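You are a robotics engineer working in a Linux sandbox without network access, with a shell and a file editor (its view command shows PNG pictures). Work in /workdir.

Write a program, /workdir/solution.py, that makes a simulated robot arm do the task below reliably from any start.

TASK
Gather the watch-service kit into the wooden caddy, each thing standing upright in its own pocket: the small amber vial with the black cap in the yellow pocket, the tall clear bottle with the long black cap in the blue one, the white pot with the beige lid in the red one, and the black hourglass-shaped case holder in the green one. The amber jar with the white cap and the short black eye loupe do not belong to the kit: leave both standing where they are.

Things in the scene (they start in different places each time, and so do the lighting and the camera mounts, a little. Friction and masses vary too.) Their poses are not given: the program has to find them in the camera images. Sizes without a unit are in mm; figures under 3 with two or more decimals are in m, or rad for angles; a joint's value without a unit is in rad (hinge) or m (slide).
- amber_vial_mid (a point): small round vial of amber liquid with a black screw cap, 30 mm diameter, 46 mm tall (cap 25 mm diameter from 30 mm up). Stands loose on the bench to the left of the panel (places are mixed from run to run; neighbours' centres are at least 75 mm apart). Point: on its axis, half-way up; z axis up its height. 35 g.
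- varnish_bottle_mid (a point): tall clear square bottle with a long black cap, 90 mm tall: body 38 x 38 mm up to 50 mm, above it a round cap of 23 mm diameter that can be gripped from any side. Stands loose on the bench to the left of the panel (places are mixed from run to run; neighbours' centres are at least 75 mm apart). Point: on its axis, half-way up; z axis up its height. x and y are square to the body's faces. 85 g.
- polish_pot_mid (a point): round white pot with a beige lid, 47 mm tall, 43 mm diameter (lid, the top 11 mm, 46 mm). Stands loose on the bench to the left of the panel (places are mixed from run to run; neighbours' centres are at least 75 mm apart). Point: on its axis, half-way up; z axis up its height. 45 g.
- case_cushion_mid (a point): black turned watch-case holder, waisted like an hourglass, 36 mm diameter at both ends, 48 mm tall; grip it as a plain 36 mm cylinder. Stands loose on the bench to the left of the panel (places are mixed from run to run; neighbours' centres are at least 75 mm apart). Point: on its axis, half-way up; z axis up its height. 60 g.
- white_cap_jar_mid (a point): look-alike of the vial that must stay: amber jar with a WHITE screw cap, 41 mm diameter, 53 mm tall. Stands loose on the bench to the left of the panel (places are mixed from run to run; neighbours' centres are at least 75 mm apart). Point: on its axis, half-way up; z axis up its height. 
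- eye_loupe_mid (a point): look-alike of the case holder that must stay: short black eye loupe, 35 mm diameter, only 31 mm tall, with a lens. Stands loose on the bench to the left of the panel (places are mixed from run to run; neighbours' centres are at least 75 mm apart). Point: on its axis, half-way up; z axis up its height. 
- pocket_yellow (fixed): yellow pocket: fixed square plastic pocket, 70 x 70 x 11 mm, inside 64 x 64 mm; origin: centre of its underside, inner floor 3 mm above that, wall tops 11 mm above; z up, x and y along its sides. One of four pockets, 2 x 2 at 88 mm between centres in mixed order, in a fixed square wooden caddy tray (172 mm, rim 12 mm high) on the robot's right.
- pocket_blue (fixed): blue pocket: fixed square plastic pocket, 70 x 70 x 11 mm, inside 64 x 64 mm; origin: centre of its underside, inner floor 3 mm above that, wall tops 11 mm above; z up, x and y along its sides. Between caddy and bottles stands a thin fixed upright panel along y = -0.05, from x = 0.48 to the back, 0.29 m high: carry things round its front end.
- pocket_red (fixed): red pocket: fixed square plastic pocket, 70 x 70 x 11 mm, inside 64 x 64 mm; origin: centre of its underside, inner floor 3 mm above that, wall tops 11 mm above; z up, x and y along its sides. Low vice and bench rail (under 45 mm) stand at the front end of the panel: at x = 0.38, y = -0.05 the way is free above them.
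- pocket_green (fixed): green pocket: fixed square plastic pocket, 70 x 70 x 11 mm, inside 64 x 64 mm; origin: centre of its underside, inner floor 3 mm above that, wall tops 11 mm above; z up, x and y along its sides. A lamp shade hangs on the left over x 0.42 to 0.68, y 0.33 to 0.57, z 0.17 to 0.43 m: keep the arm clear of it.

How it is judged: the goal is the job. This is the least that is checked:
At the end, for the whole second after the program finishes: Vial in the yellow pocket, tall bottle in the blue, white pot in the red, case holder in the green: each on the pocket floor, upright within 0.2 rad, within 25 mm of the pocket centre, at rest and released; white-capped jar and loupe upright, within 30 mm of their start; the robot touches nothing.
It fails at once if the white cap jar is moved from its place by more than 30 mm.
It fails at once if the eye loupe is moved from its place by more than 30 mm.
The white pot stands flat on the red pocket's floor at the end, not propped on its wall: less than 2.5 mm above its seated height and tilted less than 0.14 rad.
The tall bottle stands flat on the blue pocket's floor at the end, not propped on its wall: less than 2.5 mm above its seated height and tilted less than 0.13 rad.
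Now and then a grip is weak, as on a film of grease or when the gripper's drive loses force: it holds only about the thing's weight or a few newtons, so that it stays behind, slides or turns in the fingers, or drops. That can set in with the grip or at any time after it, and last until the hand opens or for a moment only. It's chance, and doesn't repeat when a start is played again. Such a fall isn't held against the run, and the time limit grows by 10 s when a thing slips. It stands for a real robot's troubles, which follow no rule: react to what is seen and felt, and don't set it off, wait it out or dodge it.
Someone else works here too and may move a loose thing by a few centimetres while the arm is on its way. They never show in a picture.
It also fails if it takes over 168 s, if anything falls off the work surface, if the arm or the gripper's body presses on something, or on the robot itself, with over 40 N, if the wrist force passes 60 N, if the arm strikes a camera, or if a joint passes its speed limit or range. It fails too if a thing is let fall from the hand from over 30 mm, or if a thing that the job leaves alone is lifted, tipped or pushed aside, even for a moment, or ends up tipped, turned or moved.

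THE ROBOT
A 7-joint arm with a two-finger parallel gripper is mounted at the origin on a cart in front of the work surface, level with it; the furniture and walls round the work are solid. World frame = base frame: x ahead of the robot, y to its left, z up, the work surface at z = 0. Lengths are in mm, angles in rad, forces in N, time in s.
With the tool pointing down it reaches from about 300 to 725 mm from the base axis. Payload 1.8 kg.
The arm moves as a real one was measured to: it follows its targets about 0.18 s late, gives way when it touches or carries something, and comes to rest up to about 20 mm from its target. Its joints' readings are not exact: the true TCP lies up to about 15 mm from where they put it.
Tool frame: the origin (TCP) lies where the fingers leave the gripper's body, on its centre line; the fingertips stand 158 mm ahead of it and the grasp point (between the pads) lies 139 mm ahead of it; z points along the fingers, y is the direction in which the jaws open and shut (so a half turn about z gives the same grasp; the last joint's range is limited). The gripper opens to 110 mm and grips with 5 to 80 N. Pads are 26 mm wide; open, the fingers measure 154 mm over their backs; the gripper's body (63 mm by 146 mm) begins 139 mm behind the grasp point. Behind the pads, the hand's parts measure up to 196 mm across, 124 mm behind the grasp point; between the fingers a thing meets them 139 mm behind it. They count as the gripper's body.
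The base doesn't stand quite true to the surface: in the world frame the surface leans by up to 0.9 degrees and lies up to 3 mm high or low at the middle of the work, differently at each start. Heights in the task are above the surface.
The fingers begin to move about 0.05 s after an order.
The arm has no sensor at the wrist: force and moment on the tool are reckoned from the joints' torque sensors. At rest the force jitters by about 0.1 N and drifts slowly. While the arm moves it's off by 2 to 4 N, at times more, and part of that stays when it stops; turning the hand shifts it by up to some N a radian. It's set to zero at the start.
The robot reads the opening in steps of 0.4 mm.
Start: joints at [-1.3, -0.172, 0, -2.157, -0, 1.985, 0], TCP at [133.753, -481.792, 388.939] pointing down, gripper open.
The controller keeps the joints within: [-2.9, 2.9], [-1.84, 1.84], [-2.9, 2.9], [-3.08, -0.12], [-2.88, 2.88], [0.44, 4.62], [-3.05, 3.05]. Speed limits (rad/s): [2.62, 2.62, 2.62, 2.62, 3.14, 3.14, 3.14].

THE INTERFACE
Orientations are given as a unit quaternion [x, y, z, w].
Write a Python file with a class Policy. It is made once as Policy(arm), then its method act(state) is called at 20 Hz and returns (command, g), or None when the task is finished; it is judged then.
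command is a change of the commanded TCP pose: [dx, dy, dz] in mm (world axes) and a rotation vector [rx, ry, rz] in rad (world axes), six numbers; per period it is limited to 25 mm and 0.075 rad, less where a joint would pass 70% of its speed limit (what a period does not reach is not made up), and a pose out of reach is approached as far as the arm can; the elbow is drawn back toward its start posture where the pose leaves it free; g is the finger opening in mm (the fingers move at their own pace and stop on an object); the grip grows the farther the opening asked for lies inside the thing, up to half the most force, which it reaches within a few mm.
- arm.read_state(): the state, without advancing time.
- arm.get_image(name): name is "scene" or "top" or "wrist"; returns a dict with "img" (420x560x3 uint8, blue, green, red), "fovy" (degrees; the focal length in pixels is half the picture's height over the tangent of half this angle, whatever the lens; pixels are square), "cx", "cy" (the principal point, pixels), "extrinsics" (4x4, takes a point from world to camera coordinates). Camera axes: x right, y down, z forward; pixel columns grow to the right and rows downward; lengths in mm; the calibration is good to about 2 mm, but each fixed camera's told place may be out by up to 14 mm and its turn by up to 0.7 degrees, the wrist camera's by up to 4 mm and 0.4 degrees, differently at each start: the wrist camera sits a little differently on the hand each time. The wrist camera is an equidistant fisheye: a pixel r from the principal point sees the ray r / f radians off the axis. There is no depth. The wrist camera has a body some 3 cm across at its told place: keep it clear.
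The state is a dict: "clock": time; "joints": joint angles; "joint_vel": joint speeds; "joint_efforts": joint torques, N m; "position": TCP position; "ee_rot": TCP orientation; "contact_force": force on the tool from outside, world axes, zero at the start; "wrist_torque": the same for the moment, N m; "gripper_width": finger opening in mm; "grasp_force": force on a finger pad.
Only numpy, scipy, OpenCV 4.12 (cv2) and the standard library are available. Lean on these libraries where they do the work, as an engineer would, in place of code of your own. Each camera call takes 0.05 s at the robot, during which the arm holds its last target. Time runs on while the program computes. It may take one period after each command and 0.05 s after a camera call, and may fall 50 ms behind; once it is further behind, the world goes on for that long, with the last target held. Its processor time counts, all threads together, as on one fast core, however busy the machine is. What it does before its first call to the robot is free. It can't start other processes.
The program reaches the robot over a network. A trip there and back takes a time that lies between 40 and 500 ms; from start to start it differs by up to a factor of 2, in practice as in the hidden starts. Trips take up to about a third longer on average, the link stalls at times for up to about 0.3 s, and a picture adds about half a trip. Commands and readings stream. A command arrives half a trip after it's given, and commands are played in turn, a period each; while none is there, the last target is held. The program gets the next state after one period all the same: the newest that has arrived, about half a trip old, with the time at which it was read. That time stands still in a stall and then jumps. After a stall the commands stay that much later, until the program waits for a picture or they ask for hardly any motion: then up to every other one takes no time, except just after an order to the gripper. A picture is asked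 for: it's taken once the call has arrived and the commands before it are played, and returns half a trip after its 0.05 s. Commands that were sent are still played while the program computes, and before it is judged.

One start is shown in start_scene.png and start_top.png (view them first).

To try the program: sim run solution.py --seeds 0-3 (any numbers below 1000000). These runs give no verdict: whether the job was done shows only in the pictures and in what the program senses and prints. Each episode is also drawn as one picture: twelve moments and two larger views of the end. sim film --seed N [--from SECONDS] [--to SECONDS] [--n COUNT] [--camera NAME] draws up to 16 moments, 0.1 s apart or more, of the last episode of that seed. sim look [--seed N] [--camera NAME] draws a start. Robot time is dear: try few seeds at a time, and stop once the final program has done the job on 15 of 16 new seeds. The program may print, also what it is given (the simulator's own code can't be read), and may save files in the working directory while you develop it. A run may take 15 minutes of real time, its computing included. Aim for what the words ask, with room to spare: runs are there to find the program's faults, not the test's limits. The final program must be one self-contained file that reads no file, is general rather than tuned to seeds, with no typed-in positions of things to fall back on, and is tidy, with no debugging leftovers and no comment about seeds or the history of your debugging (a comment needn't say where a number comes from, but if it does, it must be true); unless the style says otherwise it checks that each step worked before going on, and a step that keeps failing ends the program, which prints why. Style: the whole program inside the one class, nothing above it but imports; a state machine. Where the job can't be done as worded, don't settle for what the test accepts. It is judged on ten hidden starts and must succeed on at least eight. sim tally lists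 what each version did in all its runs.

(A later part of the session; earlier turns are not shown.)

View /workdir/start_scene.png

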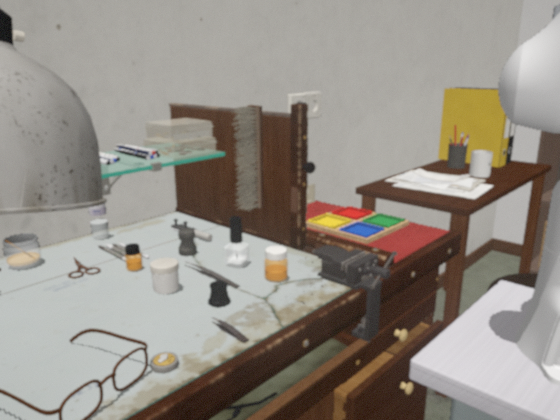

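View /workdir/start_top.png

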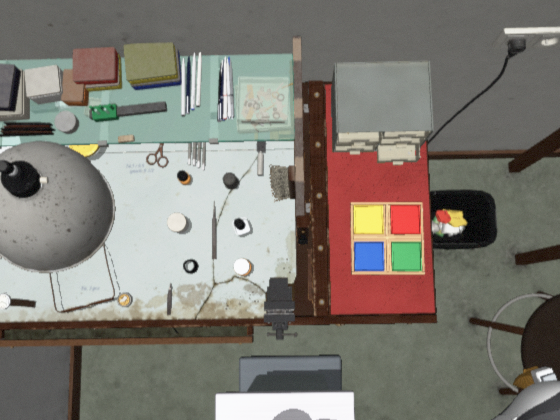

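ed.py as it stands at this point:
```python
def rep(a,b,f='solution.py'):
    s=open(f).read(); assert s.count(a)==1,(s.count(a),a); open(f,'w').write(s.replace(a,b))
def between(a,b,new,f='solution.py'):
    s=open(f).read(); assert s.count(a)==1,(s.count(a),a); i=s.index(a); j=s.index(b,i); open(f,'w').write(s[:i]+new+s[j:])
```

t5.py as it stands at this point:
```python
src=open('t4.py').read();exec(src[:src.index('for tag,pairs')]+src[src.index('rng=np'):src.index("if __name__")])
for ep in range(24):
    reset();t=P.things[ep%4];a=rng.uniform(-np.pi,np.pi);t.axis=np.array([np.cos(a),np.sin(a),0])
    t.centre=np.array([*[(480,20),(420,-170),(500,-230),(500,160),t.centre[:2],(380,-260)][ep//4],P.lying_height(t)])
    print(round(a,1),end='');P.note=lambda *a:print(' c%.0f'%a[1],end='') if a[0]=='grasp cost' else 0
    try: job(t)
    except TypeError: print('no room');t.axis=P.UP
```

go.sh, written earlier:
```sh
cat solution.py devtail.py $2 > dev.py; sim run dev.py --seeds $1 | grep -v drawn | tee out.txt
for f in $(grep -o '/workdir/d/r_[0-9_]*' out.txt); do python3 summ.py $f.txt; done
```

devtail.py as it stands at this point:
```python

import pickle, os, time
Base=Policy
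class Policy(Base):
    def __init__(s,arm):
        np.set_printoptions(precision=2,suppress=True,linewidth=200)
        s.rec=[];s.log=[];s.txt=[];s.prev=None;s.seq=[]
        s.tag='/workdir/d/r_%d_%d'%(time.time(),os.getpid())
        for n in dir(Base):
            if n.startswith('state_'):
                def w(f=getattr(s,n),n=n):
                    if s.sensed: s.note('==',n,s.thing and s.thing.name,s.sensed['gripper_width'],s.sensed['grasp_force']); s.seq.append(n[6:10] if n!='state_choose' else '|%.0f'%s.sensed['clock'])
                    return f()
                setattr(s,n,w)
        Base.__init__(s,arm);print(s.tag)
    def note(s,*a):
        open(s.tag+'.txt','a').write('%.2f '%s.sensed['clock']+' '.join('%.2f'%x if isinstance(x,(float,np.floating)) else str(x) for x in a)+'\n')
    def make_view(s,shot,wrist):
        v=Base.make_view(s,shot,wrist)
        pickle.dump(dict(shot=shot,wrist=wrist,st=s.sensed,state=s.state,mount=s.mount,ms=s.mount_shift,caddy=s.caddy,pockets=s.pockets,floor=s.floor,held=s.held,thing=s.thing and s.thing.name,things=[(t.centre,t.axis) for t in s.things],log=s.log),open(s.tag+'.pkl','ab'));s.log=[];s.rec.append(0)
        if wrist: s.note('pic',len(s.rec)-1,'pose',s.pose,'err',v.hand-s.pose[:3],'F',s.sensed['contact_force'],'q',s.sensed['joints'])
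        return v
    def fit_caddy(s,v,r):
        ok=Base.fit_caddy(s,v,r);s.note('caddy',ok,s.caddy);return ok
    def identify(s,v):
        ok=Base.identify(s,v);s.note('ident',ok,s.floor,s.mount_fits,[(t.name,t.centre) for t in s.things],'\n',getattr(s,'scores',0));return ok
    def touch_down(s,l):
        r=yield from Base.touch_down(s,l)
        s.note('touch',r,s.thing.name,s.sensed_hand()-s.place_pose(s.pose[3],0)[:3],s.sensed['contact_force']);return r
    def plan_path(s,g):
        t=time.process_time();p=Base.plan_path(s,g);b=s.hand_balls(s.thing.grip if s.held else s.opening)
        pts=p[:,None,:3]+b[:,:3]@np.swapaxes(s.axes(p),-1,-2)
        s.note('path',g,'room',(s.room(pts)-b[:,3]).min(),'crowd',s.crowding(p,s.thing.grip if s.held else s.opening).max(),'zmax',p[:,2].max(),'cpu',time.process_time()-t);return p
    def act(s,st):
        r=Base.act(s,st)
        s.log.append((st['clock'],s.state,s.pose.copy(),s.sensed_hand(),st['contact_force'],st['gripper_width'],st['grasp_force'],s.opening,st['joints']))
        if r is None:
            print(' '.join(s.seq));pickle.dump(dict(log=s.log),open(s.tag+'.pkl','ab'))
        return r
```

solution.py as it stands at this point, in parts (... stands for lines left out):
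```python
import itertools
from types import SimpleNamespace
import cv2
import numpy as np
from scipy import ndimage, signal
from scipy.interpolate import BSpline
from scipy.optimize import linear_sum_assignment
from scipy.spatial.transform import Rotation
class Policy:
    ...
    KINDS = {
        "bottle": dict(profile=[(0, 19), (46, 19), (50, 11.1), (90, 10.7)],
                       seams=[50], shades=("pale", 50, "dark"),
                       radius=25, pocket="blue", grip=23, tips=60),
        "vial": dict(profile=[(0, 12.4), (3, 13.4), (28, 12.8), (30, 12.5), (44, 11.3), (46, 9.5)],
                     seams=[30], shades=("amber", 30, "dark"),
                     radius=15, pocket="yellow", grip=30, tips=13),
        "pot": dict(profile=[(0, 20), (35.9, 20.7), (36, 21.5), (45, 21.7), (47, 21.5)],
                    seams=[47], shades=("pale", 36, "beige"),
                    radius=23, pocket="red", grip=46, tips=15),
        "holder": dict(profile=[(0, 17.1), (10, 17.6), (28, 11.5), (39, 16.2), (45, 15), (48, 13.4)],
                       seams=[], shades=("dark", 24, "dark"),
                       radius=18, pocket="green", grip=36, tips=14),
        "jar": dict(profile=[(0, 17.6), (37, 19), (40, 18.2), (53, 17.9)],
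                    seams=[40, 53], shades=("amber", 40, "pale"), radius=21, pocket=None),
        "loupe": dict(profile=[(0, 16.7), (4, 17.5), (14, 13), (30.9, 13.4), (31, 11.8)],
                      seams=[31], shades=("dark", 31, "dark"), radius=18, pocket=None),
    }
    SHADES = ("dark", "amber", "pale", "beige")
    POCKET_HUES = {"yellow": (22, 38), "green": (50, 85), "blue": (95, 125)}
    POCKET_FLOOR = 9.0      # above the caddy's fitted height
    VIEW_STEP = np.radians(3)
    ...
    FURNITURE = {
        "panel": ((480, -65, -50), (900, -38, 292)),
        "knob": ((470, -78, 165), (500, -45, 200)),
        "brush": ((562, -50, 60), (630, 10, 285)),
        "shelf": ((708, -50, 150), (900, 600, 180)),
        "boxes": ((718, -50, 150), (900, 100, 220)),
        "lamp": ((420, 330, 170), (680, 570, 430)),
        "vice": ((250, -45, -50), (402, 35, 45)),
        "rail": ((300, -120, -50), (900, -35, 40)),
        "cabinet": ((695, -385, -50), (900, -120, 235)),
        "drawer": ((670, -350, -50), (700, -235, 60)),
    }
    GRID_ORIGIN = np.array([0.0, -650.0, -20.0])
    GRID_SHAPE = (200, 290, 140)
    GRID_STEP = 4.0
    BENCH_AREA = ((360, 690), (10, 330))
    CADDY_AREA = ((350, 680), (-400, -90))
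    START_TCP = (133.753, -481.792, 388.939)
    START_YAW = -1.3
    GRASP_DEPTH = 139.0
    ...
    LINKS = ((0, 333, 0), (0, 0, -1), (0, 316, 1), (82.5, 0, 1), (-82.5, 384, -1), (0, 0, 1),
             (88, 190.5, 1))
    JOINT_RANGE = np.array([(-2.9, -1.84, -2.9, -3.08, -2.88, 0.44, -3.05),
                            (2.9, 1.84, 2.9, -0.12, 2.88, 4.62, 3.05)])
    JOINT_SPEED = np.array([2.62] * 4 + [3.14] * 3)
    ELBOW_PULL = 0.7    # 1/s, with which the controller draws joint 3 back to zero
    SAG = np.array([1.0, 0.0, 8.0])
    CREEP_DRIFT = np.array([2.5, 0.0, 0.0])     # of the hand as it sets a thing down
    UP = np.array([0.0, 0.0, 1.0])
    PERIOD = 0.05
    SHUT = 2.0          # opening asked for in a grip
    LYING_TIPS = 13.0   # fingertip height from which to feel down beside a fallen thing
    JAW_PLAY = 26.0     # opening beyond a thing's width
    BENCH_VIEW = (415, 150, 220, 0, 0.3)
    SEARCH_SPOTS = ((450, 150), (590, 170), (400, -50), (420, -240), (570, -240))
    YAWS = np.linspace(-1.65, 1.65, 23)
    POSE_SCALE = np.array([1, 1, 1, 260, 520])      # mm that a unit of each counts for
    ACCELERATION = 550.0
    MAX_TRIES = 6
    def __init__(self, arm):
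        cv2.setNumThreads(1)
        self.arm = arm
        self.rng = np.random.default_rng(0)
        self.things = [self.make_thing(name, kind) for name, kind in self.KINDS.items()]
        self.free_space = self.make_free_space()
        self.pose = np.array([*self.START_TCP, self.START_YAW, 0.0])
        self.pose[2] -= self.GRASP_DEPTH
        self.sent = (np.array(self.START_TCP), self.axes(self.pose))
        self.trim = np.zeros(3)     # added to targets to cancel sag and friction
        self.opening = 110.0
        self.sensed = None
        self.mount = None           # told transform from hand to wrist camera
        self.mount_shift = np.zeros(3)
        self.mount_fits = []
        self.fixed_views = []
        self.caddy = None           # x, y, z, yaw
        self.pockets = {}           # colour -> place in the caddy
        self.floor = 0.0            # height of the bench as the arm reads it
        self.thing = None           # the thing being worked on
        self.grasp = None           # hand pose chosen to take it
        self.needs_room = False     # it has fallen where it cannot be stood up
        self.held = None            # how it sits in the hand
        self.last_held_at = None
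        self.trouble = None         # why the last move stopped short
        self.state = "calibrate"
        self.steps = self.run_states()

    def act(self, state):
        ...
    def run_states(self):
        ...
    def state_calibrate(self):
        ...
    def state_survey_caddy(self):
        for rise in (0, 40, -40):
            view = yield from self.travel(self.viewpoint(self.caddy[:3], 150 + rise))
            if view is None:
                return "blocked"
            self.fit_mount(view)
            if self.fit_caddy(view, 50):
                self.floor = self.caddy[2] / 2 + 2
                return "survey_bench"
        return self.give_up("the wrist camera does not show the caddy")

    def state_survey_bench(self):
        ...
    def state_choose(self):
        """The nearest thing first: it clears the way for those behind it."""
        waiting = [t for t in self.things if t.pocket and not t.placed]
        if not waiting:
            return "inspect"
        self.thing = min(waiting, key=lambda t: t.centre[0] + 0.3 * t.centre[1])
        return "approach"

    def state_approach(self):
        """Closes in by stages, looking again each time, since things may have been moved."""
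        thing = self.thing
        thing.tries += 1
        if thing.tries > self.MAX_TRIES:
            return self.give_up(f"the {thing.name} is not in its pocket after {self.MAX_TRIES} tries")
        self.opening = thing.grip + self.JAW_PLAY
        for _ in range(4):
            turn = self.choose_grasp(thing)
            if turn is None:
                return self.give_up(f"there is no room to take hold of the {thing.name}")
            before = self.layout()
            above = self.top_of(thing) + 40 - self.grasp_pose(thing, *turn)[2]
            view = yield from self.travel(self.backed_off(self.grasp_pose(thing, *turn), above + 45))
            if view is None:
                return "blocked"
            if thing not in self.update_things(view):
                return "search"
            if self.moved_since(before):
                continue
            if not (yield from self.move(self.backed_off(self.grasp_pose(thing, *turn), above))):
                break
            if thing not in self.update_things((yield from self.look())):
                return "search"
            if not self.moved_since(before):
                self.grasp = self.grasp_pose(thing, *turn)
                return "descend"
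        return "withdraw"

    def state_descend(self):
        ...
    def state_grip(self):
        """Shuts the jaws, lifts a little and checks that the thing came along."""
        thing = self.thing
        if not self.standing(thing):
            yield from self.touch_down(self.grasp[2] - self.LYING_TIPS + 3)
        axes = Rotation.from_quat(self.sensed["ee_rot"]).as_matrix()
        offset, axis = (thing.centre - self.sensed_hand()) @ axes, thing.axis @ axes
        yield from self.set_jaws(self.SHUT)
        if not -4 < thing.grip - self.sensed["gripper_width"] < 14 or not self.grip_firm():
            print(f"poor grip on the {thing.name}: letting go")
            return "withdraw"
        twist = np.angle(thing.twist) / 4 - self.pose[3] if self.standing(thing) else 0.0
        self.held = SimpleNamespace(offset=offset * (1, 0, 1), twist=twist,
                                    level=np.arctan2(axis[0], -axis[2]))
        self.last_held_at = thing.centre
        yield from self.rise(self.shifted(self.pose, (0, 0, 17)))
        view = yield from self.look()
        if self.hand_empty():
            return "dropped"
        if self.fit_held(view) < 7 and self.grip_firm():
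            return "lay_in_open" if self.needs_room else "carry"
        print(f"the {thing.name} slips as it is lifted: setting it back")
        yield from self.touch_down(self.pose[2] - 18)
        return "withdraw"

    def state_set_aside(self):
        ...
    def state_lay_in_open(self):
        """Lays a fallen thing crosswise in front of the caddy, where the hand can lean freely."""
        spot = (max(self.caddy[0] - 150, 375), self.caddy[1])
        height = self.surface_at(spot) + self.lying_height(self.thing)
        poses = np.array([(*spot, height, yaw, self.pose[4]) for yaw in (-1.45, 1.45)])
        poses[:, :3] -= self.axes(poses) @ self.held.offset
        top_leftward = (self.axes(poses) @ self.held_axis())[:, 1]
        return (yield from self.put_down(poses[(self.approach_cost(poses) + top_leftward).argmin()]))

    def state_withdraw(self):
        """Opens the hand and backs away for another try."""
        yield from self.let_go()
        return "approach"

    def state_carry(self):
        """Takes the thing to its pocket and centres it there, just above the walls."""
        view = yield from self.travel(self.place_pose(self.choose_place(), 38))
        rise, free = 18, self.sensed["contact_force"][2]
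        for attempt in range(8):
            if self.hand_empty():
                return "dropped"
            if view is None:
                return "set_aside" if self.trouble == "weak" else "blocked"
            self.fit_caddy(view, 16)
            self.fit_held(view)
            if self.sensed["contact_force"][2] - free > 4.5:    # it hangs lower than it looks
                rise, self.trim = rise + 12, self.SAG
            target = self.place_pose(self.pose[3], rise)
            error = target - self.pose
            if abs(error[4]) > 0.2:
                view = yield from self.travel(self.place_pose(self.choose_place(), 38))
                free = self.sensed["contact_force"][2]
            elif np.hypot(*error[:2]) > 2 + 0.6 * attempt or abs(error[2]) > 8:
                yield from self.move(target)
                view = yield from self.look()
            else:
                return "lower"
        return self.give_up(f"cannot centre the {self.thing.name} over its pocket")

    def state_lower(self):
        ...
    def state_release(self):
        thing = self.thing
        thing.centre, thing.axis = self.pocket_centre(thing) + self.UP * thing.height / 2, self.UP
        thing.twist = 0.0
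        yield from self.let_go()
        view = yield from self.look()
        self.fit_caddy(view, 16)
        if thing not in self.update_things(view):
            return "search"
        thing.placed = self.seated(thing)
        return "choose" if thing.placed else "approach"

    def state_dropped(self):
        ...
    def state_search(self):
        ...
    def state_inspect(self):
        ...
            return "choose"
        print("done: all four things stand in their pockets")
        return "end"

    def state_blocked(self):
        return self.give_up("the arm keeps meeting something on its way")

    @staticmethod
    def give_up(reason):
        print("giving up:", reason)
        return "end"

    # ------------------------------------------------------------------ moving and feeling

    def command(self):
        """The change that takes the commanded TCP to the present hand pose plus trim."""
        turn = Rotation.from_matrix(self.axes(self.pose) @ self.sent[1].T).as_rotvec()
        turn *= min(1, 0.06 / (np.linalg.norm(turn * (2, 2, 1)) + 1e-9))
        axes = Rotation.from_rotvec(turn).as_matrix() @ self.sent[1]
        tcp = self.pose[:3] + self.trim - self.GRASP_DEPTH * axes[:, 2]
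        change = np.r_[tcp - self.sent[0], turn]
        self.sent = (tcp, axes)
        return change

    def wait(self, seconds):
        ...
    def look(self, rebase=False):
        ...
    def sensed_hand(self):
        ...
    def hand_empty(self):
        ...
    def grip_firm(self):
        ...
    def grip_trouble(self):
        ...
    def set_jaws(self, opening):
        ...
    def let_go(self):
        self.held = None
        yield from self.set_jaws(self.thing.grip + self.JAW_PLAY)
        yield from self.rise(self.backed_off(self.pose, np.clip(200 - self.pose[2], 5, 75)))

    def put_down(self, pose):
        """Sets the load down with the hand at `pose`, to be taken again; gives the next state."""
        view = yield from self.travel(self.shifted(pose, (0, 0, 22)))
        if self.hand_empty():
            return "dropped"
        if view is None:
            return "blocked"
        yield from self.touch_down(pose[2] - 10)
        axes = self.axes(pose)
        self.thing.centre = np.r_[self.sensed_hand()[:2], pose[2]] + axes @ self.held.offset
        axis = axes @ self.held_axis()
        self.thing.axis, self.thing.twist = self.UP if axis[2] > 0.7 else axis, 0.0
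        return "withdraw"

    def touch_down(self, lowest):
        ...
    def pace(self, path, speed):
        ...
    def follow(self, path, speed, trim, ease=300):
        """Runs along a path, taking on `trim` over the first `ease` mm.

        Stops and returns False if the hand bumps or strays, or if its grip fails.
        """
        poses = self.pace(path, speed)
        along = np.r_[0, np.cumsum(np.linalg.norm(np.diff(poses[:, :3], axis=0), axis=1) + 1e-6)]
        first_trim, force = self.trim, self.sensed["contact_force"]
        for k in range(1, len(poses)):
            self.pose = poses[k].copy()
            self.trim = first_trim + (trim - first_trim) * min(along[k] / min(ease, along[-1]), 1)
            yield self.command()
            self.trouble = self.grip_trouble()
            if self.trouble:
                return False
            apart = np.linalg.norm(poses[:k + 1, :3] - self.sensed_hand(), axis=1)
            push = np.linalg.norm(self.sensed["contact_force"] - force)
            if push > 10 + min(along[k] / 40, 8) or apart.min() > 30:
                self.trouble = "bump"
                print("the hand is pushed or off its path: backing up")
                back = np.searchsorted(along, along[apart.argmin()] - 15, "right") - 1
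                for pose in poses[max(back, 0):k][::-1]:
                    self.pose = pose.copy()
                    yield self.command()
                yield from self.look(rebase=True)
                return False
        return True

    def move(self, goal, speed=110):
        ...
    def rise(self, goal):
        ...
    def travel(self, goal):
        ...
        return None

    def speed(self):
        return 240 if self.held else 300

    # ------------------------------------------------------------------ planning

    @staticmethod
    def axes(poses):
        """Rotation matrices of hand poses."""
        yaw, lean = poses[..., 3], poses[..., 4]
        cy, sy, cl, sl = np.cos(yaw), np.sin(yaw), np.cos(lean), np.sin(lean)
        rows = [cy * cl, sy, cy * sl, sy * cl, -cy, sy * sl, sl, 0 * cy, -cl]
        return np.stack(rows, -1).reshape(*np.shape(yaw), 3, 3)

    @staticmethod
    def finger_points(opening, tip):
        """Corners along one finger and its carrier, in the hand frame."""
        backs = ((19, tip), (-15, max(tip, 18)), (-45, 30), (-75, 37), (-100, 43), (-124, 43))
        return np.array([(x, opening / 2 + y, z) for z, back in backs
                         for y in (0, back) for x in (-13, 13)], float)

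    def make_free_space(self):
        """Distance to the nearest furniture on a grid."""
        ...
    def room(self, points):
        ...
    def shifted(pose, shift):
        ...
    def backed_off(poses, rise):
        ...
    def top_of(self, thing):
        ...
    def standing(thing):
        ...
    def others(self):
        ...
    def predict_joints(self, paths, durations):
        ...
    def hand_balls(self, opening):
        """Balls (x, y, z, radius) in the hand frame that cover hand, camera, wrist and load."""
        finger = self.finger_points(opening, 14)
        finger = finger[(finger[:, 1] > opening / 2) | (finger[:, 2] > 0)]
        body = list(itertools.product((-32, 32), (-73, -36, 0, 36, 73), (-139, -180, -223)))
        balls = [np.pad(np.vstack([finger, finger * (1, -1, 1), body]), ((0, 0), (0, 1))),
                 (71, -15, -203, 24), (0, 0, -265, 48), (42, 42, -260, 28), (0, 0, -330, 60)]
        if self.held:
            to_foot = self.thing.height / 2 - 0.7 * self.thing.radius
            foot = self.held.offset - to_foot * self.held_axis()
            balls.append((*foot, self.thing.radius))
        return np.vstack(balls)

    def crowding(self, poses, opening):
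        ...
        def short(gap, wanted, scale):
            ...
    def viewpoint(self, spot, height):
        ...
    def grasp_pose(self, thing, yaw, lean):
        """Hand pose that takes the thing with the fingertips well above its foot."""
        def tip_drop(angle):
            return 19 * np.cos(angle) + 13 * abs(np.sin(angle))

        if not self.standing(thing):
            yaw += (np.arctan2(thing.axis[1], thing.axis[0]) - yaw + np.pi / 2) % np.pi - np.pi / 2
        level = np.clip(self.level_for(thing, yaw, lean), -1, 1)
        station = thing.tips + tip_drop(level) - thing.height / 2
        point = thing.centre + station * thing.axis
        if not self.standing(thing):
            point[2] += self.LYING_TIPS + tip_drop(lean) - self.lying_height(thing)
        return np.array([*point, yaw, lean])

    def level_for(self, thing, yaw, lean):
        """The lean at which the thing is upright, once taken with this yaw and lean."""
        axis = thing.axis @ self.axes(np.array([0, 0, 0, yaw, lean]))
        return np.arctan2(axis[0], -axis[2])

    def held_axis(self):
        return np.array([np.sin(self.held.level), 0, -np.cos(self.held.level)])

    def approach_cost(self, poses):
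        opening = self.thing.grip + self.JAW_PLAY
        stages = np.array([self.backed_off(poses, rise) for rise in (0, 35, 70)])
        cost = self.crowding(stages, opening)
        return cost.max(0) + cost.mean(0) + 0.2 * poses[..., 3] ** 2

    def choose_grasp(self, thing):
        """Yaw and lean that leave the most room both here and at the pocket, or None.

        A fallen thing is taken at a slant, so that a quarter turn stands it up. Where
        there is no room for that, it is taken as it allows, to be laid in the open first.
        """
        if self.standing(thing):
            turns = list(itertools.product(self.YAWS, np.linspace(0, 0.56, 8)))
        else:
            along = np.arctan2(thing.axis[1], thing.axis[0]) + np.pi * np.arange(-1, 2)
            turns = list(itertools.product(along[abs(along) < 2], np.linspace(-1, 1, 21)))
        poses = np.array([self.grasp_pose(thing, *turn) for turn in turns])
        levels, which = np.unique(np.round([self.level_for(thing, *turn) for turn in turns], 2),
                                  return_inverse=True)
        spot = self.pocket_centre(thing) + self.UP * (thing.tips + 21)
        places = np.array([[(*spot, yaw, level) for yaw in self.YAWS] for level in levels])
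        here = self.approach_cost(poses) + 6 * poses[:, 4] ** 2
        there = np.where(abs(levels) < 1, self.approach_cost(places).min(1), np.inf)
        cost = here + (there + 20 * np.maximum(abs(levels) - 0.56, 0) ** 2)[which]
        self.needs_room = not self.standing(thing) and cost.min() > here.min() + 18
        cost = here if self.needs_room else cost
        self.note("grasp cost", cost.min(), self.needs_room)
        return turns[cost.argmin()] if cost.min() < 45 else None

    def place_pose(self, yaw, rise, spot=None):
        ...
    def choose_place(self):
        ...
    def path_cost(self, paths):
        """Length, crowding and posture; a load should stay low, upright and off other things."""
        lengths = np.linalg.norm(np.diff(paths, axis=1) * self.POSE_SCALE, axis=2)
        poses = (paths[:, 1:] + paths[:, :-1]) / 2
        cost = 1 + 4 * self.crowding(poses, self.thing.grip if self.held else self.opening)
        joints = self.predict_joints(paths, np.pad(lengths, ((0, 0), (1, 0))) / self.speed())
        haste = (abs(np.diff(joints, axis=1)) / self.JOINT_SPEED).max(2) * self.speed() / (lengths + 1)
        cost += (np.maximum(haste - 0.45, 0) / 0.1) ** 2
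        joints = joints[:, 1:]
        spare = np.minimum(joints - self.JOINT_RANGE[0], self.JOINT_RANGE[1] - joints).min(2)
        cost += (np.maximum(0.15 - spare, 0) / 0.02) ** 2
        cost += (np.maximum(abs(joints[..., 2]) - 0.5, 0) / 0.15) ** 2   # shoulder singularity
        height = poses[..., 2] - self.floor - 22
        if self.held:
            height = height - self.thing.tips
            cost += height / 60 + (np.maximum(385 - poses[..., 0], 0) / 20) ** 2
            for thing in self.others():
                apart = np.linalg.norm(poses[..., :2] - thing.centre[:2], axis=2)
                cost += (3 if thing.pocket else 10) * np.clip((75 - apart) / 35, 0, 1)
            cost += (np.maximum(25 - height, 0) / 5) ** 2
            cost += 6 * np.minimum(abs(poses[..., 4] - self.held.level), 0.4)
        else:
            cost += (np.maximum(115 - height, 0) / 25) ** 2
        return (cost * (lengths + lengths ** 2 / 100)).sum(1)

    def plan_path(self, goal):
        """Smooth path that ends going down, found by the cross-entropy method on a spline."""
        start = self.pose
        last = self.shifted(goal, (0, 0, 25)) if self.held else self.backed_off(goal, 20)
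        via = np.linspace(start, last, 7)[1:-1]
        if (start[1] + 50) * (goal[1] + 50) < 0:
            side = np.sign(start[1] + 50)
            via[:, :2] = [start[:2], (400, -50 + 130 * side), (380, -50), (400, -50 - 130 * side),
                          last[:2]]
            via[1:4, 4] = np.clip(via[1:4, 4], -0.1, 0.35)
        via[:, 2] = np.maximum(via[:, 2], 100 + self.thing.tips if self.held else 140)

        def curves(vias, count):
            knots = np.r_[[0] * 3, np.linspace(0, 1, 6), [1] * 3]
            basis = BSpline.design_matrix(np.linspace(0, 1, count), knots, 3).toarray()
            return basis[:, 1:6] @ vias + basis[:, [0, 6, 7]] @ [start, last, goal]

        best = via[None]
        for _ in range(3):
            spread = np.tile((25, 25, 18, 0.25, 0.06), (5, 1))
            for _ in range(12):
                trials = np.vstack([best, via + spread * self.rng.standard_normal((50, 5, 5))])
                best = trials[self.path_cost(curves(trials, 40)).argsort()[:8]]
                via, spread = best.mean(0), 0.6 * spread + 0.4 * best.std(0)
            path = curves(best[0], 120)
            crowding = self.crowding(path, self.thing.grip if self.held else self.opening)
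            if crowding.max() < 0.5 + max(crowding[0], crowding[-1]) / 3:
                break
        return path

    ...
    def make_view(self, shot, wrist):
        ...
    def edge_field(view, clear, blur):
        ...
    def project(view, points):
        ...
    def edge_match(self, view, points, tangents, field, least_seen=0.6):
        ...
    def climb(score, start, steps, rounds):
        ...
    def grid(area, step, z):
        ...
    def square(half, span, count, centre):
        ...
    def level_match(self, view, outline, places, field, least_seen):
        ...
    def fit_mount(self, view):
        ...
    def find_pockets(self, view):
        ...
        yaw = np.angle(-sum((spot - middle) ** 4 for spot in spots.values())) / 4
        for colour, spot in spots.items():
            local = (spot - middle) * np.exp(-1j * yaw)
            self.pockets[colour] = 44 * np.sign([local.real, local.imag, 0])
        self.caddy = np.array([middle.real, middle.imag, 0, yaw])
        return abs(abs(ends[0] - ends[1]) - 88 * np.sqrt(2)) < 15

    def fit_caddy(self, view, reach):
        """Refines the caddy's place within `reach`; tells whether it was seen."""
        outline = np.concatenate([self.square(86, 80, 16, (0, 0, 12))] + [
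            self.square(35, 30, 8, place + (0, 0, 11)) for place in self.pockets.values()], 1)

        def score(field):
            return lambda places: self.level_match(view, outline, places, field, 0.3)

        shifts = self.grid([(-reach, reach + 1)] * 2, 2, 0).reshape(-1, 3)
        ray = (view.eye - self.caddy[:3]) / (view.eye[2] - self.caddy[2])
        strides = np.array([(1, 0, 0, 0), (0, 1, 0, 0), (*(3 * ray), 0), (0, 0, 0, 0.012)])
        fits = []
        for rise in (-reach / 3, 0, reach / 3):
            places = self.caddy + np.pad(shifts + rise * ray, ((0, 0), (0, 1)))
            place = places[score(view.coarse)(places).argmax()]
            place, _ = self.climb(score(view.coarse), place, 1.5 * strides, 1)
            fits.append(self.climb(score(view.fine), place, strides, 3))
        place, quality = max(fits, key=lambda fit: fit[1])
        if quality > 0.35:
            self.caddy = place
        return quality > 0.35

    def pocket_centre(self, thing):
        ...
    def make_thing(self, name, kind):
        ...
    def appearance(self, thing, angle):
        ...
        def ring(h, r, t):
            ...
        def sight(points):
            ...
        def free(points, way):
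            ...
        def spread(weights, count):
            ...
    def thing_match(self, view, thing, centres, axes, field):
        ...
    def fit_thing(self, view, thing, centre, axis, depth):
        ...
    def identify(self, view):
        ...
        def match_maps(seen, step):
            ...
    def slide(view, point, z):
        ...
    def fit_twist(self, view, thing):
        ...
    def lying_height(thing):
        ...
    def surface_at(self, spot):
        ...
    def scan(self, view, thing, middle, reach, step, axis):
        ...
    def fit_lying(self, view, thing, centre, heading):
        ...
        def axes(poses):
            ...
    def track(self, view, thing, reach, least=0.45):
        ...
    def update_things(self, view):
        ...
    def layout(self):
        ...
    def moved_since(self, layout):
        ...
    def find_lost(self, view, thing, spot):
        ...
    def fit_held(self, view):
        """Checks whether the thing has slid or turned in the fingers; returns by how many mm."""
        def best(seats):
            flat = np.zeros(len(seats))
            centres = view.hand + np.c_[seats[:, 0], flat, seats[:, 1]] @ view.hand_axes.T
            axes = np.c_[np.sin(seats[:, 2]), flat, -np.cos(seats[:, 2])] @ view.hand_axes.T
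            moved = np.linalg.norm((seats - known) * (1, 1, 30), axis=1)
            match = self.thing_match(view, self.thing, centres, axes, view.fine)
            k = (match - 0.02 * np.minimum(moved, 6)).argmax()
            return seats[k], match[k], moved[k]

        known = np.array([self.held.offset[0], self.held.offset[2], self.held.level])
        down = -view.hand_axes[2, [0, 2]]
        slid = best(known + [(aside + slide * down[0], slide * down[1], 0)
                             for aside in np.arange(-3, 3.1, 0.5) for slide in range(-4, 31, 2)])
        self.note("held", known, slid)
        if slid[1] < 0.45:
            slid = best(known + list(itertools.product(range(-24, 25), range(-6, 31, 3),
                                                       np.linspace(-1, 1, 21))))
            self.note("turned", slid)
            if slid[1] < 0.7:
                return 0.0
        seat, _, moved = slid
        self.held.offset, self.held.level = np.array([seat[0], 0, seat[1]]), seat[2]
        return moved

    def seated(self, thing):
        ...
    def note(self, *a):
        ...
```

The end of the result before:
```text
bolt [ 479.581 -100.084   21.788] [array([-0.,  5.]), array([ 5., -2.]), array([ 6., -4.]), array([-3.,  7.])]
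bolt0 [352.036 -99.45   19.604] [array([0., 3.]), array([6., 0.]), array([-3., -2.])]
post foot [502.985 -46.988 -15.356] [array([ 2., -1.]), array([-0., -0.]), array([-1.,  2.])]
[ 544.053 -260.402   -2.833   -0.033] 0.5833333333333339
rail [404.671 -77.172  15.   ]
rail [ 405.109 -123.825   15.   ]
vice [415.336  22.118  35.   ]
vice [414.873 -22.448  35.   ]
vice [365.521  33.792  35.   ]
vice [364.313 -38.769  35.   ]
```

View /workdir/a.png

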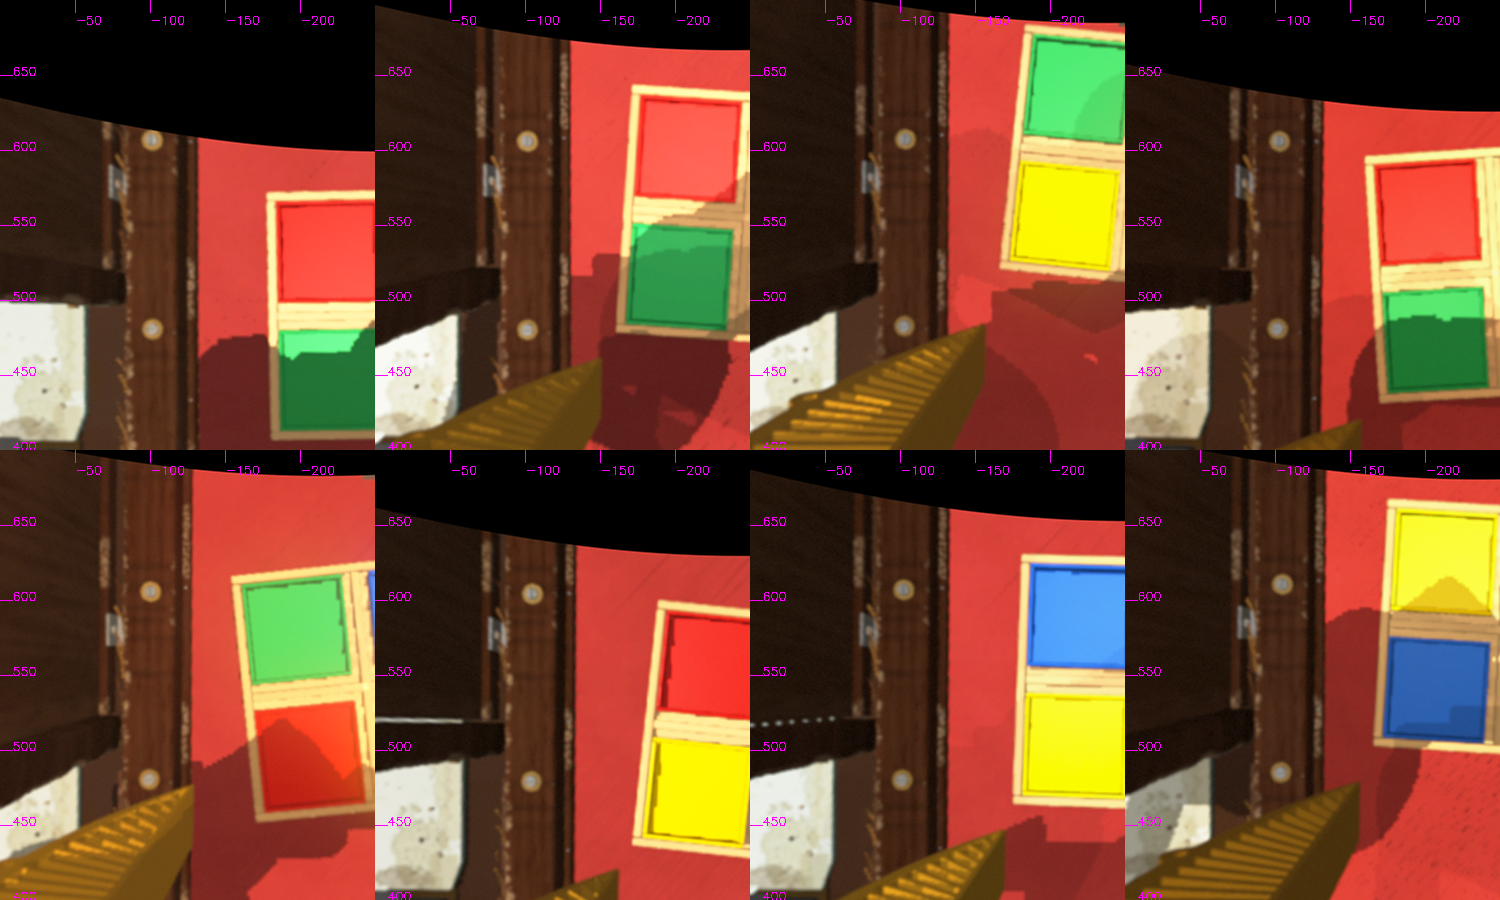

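```bash
cd /workdir; python3 - <<'E'
from ed import *
rep('((250, -45, -50), (402, 35, 45))','((250, -40, -50), (410, 32, 45))')
rep('((300, -120, -50), (900, -35, 40))','((300, -122, -50), (900, -76, 30))')
rep("self.thing.height / 2 - 0.7 * self.thing.radius","self.thing.height / 2 - self.thing.radius")
rep("100 + self.thing.tips if self.held","80 + self.thing.tips if self.held")
rep("cost += height / 60 + (","cost += np.maximum(height - 35, 0) / 15 + (")
rep("t.centre[0] + 0.3 * t.centre[1]","t.centre[0] + 1.1 * t.centre[1]")
rep('"""The nearest thing first: it clears the way for those behind it."""','"""The thing nearest the panel\'s front end first: it clears the way for the others."""')
# stray check only once the hand is on the path
rep('''        for k in range(1, len(poses)):
''','''        stray = 30 + np.linalg.norm(poses[0, :3] - self.sensed_hand())
        for k in range(1, len(poses)):
''')
rep("apart.min() > 30:","apart.min() > stray:")
# caddy height prior
rep('''            return lambda places: self.level_match(view, outline, places, field, 0.3)
''','''            return lambda places: (self.level_match(view, outline, places, field, 0.3)
                                   - steady * (places[:, 2] - self.caddy[2]) ** 2)
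''')
rep('''    def fit_caddy(self, view, reach):
        """Refines the caddy's place within `reach`; tells whether it was seen."""''','''    def fit_caddy(self, view, reach=16, steady=0.003):
        """Refines the caddy's place; tells whether it was seen. `steady` holds its height."""''')
rep("self.fit_caddy(view, 50)","self.fit_caddy(view, reach=50, steady=0)")
s=open('solution.py').read().replace("self.fit_caddy(view, 16)","self.fit_caddy(view)").replace("self.thing.grip","self.span").replace("self.held_axis()","self.held.axis");open('solution.py','w').write(s)
rep("def fit_caddy(s,v,r):\n        ok=Base.fit_caddy(s,v,r)","def fit_caddy(s,v,**k):\n        ok=Base.fit_caddy(s,v,**k)",'devtail.py')
# endwise grip
between("    def held_axis","    def approach_cost","")
rep("        self.opening = thing.grip + self.JAW_PLAY\n","")
rep('''            before = self.layout()
''','''            self.span = thing.height if self.endwise(thing, turn[0]) else thing.grip
            self.opening = self.open_for(self.span)
            before = self.layout()
''')
rep("self.set_jaws(self.span + self.JAW_PLAY)","self.set_jaws(self.open_for(self.span))")
rep("        self.needs_room = False ","        self.span = 0.0             # its width between the pads in that pose\n        self.needs_room = False ")
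rep("-4 < thing.grip - self","-4 < self.span - self")
rep("twist=twist,\n","twist=twist, axis=axis,\n")
rep("if self.fit_held(view) < 7 and self.grip_firm():","if self.grip_firm() and (self.needs_room or self.fit_held(view) < 7):")
rep("seat[2]\n        return moved","seat[2]\n        self.held.axis = np.array([np.sin(seat[2]), 0, -np.cos(seat[2])])\n        return moved")
rep('''    def approach_cost(self, poses):
        opening = self.span + self.JAW_PLAY
''','''    @staticmethod
    def endwise(thing, yaw):
        """Whether jaws at this yaw shut on the two ends of a fallen thing."""
        return abs(thing.axis[0] * np.sin(yaw) - thing.axis[1] * np.cos(yaw)) > 0.7

    def open_for(self, span):
        return min(span + self.JAW_PLAY, 110)

    def approach_cost(self, poses, span=None):
        """Crowding of the open hand at the poses and on its way to them."""
        opening = self.open_for(span or self.span)
''')
rep("yaw + np.pi / 2) % np.pi - np.pi / 2","yaw + np.pi / 4) % (np.pi / 2) - np.pi / 4")
rep("point = thing.centre + station * thing.axis","point = thing.centre + (0 if self.endwise(thing, yaw) else station) * thing.axis")
rep("np.pi * np.arange(-1, 2)","np.pi / 2 * np.arange(-3, 4)")
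rep('''        here = self.approach_cost(poses) + 6 * poses[:, 4] ** 2
        there = np.where(abs(levels) < 1, self.approach_cost(places).min(1), np.inf)
        cost = here + (there + 20 * np.maximum(abs(levels) - 0.56, 0) ** 2)[which]
''','''        by_ends = self.endwise(thing, poses[:, 3])
        here = 6 * poses[:, 4] ** 2 + np.where(by_ends, self.approach_cost(poses, thing.height) + 5,
                                               self.approach_cost(poses, thing.grip))
        there = self.approach_cost(places, thing.grip).min(1)
        there += np.where(abs(levels) < 1, 20 * np.maximum(abs(levels) - 0.56, 0) ** 2, np.inf)
        cost = np.where(by_ends, np.inf, here + there[which])
''')
between("        poses = np.array([(*spot, height, yaw","    def state_withdraw",'''        poses = np.array([(*spot, height, yaw, self.pose[4]) for yaw in self.YAWS])
        poses[:, :3] -= self.axes(poses) @ self.held.offset
        ahead, leftward, _ = (self.axes(poses) @ self.held.axis).T
        cost = self.approach_cost(poses) + 200 * (ahead - 0.15) ** 2 + leftward
        return (yield from self.put_down(poses[cost.argmin()]))

''')
rep('''        self.thing.axis, self.thing.twist = self.UP if axis[2] > 0.7 else axis, 0.0
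''','''        self.thing.axis = self.UP if axis[2] > 0.7 else axis
        self.thing.twist = 0.0
''')
rep("self.LYING_TIPS + 3)","self.LYING_TIPS + 1)")
E
OMP_NUM_THREADS=1 python3 t5.py | cut -c1-62; bash go.sh 6-8 inj.py | cut -c1-220
```

```text
-1.5 c12
seed 6: ran (165.13 s, 10.72 s of it while the program computed)
  peaks (forces smoothed over 0.04 s; joint_speed as a share of its limit): {'wrist_N': 8.56, 'joint_speed': 0.45}
  printed:
    /workdir/d/r_1799219200_1964
    INJECT holder 16.5 [ 406.8  -135.17   86.12   -0.53    0.21]
    the holder slipped out of the hand
    INJECT vial 53.3 [364.48  47.85 100.84   1.18   0.23]
    the vial slipped out of the hand
    the bottle slips as it is lifted: setting it back
    done: all four things stand in their pockets
    cali surv surv |7 appr desc grip carr drop sear appr desc grip carr lowe rele |44 appr desc grip carr drop sear appr desc grip lay_ with appr desc grip lay_ with appr desc grip carr lowe rele |112 appr desc grip with
seed 7: ran (88.58 s, 9.21 s of it while the program computed)
  peaks (forces smoothed over 0.04 s; joint_speed as a share of its limit): {'wrist_N': 3.33, 'joint_speed': 0.41}
  printed:
    /workdir/d/r_1799219200_1966
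    INJECT pot 15.1 [400.41  40.56  99.8    0.44   0.15]
    the pot slipped out of the hand
    INJECT vial 46.2 [399.61 -74.41 102.46  -0.23   0.22]
    the vial slipped out of the hand
    giving up: the vial is not in its pocket after 6 tries
    cali surv surv |7 appr desc grip carr drop sear appr desc grip carr lowe rele |36 appr desc grip carr drop sear appr sear appr sear appr sear appr sear appr sear appr
seed 8: ran (117.47 s, 8.86 s of it while the program computed)
  peaks (forces smoothed over 0.04 s; joint_speed as a share of its limit): {'wrist_N': 6.82, 'joint_speed': 0.47}; upsets: ['amber_vial was moved 16 mm at 10.4 s']
  printed:
    /workdir/d/r_1799219200_1965
    INJECT holder 16.6 [ 398.01 -162.57   74.47    0.16    0.03]
    the holder slipped out of the hand
    INJECT pot 52.2 [383.87   8.94 102.01   0.11   0.05]
    the pot slipped out of the hand
    done: all four things stand in their pockets
    cali surv surv |7 appr desc grip carr drop sear appr desc grip carr lowe rele |41 appr desc grip carr drop sear appr desc grip carr lowe rele |75 appr desc grip carr lowe rele |95 appr desc grip carr lowe rele |114 i
3 run
1964.txt
  touch [('h', 'F', 382, -183, 17), ('h', 'T', 4, 1, 4), ('v', 'T', 346, 61, 25), ('v', 'T', 387, -254, 19), ('v', 'T', 389, -246, 18), ('v', 'T', 390, -265, 19), ('v', 'F', 383, -272, 16), ('v', 'T', 1, 1, 4), ('b', 'F'
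  seat [('h', -117, 134), ('h', 1, 2), ('v', -162, 263), ('v', 4, 5), ('b', -4, 3), ('p', -1, -2), ('b', -1, 4), ('v', 0, 4), ('p', -1, -2), ('h', 0, 1)]
  heldq [0.75, 0.63, 0.63, 0.64, 0.59, 0.68, 0.55, 0.58, 0.57, 0.58, 0.49, 0.51, 0.51, 0.52, 0.89, 0.64, 0.66, 0.7]
  room [87, 23, 50, 21, 74, 83, 26, 28, 20, 33, 52, 11, 94, 97, 127, 66, 22, 36, 22, 25, 20, 61] q3max 0.43
  q {'holder': [0.96, 1.0, 0.98, 0.74, 0.81, 0.77, 0.83], 'vial': [0.96, 0.86, 0.93, 0.65, 0.66, 0.66, 0.63, 0.61, 0.59, 0.76, 0.75, 0.76, 0.69], 'bottle': [0.97, 0.97, 0.92, 0.98, 0.94, 0.92, 0.89], 'pot': [0.88, 0.92, 
   20.18 lost [(array([514.74, -53.95,  25.17]), array([0., 0., 1.]), np.float32(0.4774871)), (array([ 385.55, -165.05,   13.17]), array([ 0., -1., -0.]), np.float32(0.79092276)), (array([354.68, -56.25,
   56.32 lost [(array([349.09,  26.66, -14.42]), array([0., 0., 1.]), np.float32(0.41253182)), (array([341.67,  55.01,  20.58]), array([-1.  ,  0.02, -0.  ]), np.float32(0.7370116)), (array([341.53,  54.
1966.txt
  touch [('p', 'T', 3, -1, -5)]
  seat [('p', -215, 258), ('p', 0, -1), ('v', -124, 227), ('v', -124, 228), ('v', -124, 228), ('v', -124, 228), ('v', -124, 228), ('v', -124, 228)]
  heldq [0.79, 0.53, 0.7, 0.64, 0.75, 0.76]
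  room [68, 25, 36, 18, 54, 37, 15, 28, 21, 35, 37, 29, 36, 28, 39, 29, 41, 31, 41, 32] q3max 0.43
  q {'pot': [0.97, 0.96, 0.89, 0.89, 0.82, 0.8, 0.92], 'vial': [1.01, 0.94, 0.91, 0.41, 0.41, 0.41, 0.4, 0.42]}
   18.22 lost [(array([405.19,  63.64,  21.12]), array([0., 0., 1.]), np.float32(0.9034417)), (array([404.37,  59.03,  27.62]), array([0.34, 0.94, 0.  ]), np.float32(0.37781012)), (array([406.69,  68.86,
   50.69 lost [(array([347.64, -95.49,  12.  ]), array([0., 0., 1.]), np.float32(0.3368397)), (array([400.85, -54.67,  14.  ]), array([-0.04,  1.  ,  0.  ]), np.float32(0.59279394)), (array([400.91, -54.
   57.98 lost [(array([428.79, -62.74,   3.  ]), array([0., 0., 1.]), np.float32(0.3361887)), (array([401.6 , -54.63,  18.  ]), array([-0.04,  1.  ,  0.  ]), np.float32(0.69323397)), (array([402.37, -70.
   65.24 lost [(array([430.42, -61.74,  16.  ]), array([0., 0., 1.]), np.float32(0.37807804)), (array([401.53, -54.53,  21.  ]), array([-0.02,  1.  ,  0.  ]), np.float32(0.68884784)), (array([402.23, -70
   72.34 lost [(array([430.03, -61.62,  18.  ]), array([0., 0., 1.]), np.float32(0.36975172)), (array([401.59, -54.63,  18.  ]), array([-0.04,  1.  ,  0.  ]), np.float32(0.6554342)), (array([402.39, -70.
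   79.67 lost [(array([431.22, -62.82,   6.  ]), array([0., 0., 1.]), np.float32(0.36384246)), (array([401.59, -54.63,  18.  ]), array([-0.04,  1.  ,  0.  ]), np.float32(0.703649)), (array([401.57, -54.4
   86.96 lost [(array([430.77, -62.32,  10.  ]), array([0., 0., 1.]), np.float32(0.3569425)), (array([401.53, -54.53,  21.  ]), array([-0.04,  1.  ,  0.  ]), np.float32(0.6688107)), (array([402.23, -70.5
1965.txt
  touch [('h', 'F', 388, -263, 19), ('h', 'T', 3, 2, 2), ('p', 'T', 5, 2, 8), ('v', 'T', 2, -1, -2), ('b', 'T', 6, 0, 0)]
  seat [('h', -103, -44), ('h', 1, 2), ('p', -131, 150), ('p', -5, -1), ('v', 1, -1), ('b', 1, 1), ('b', 1, 1), ('v', 4, -4), ('p', -5, -1), ('h', 1, 3)]
  heldq [0.73, 0.44, 0.58, 0.62, 0.64, 0.67, 0.7, 0.72, 0.71, 0.55, 0.59, 0.38, 0.41, 0.39, 0.66, 0.57, 0.58, 0.57]
  room [77, 30, 54, 20, 42, 63, 58, 24, 20, 54, 37, -9, 25, 23, 31, 18, 109] q3max 0.59
  q {'holder': [0.96, 0.92, 0.92, 0.79, 0.78, 0.8, 0.83], 'pot': [0.91, 0.88, 0.86, 0.67, 0.72, 0.75, 0.67], 'vial': [0.86, 0.81, 0.76, 0.73], 'bottle': [0.96, 0.96, 0.95, 0.98, 0.95]}
   19.71 lost [(array([ 350.16, -109.81,   48.17]), array([0., 0., 1.]), np.float32(0.39742595)), (array([ 370.24, -259.73,   14.17]), array([ 0.93, -0.37, -0.  ]), np.float32(0.84859246)), (array([ 370.
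   29.40 turned (array([-8.66, 31.76,  0.46]), np.float32(0.6771017), np.float64(24.186773244895647))
   55.46 lost [(array([414.27, -54.18,  33.08]), array([0., 0., 1.]), np.float32(0.78180116)), (array([418.16, -58.5 ,  12.58]), array([ 1.  , -0.04, -0.  ]), np.float32(0.41917714)), (array([388.75,  71
   88.71 turned (array([-3.63, 10.99, -0.1 ]), np.float32(0.5924129), np.float64(3.1622776601683786))
   89.78 turned (array([-3.63, 10.99, -0.1 ]), np.float32(0.61451125), np.float64(3.1622776601683786))
   90.72 turned (array([-3.63, 10.99, -0.1 ]), np.float32(0.5774593), np.float64(3.1622776601683786))
Traceback (most recent call last):
  File "/workdir/t5.py", line 6, in <module>
    try: job(t)
         ~~~^^^
  File "<string>", line 18, in job
  File "<string>", line 13, in run
  File "<string>", line 8, in room
  File "<string>", line 622, in hand_balls
AttributeError: 'types.SimpleNamespace' object has no attribute 'axis'
```

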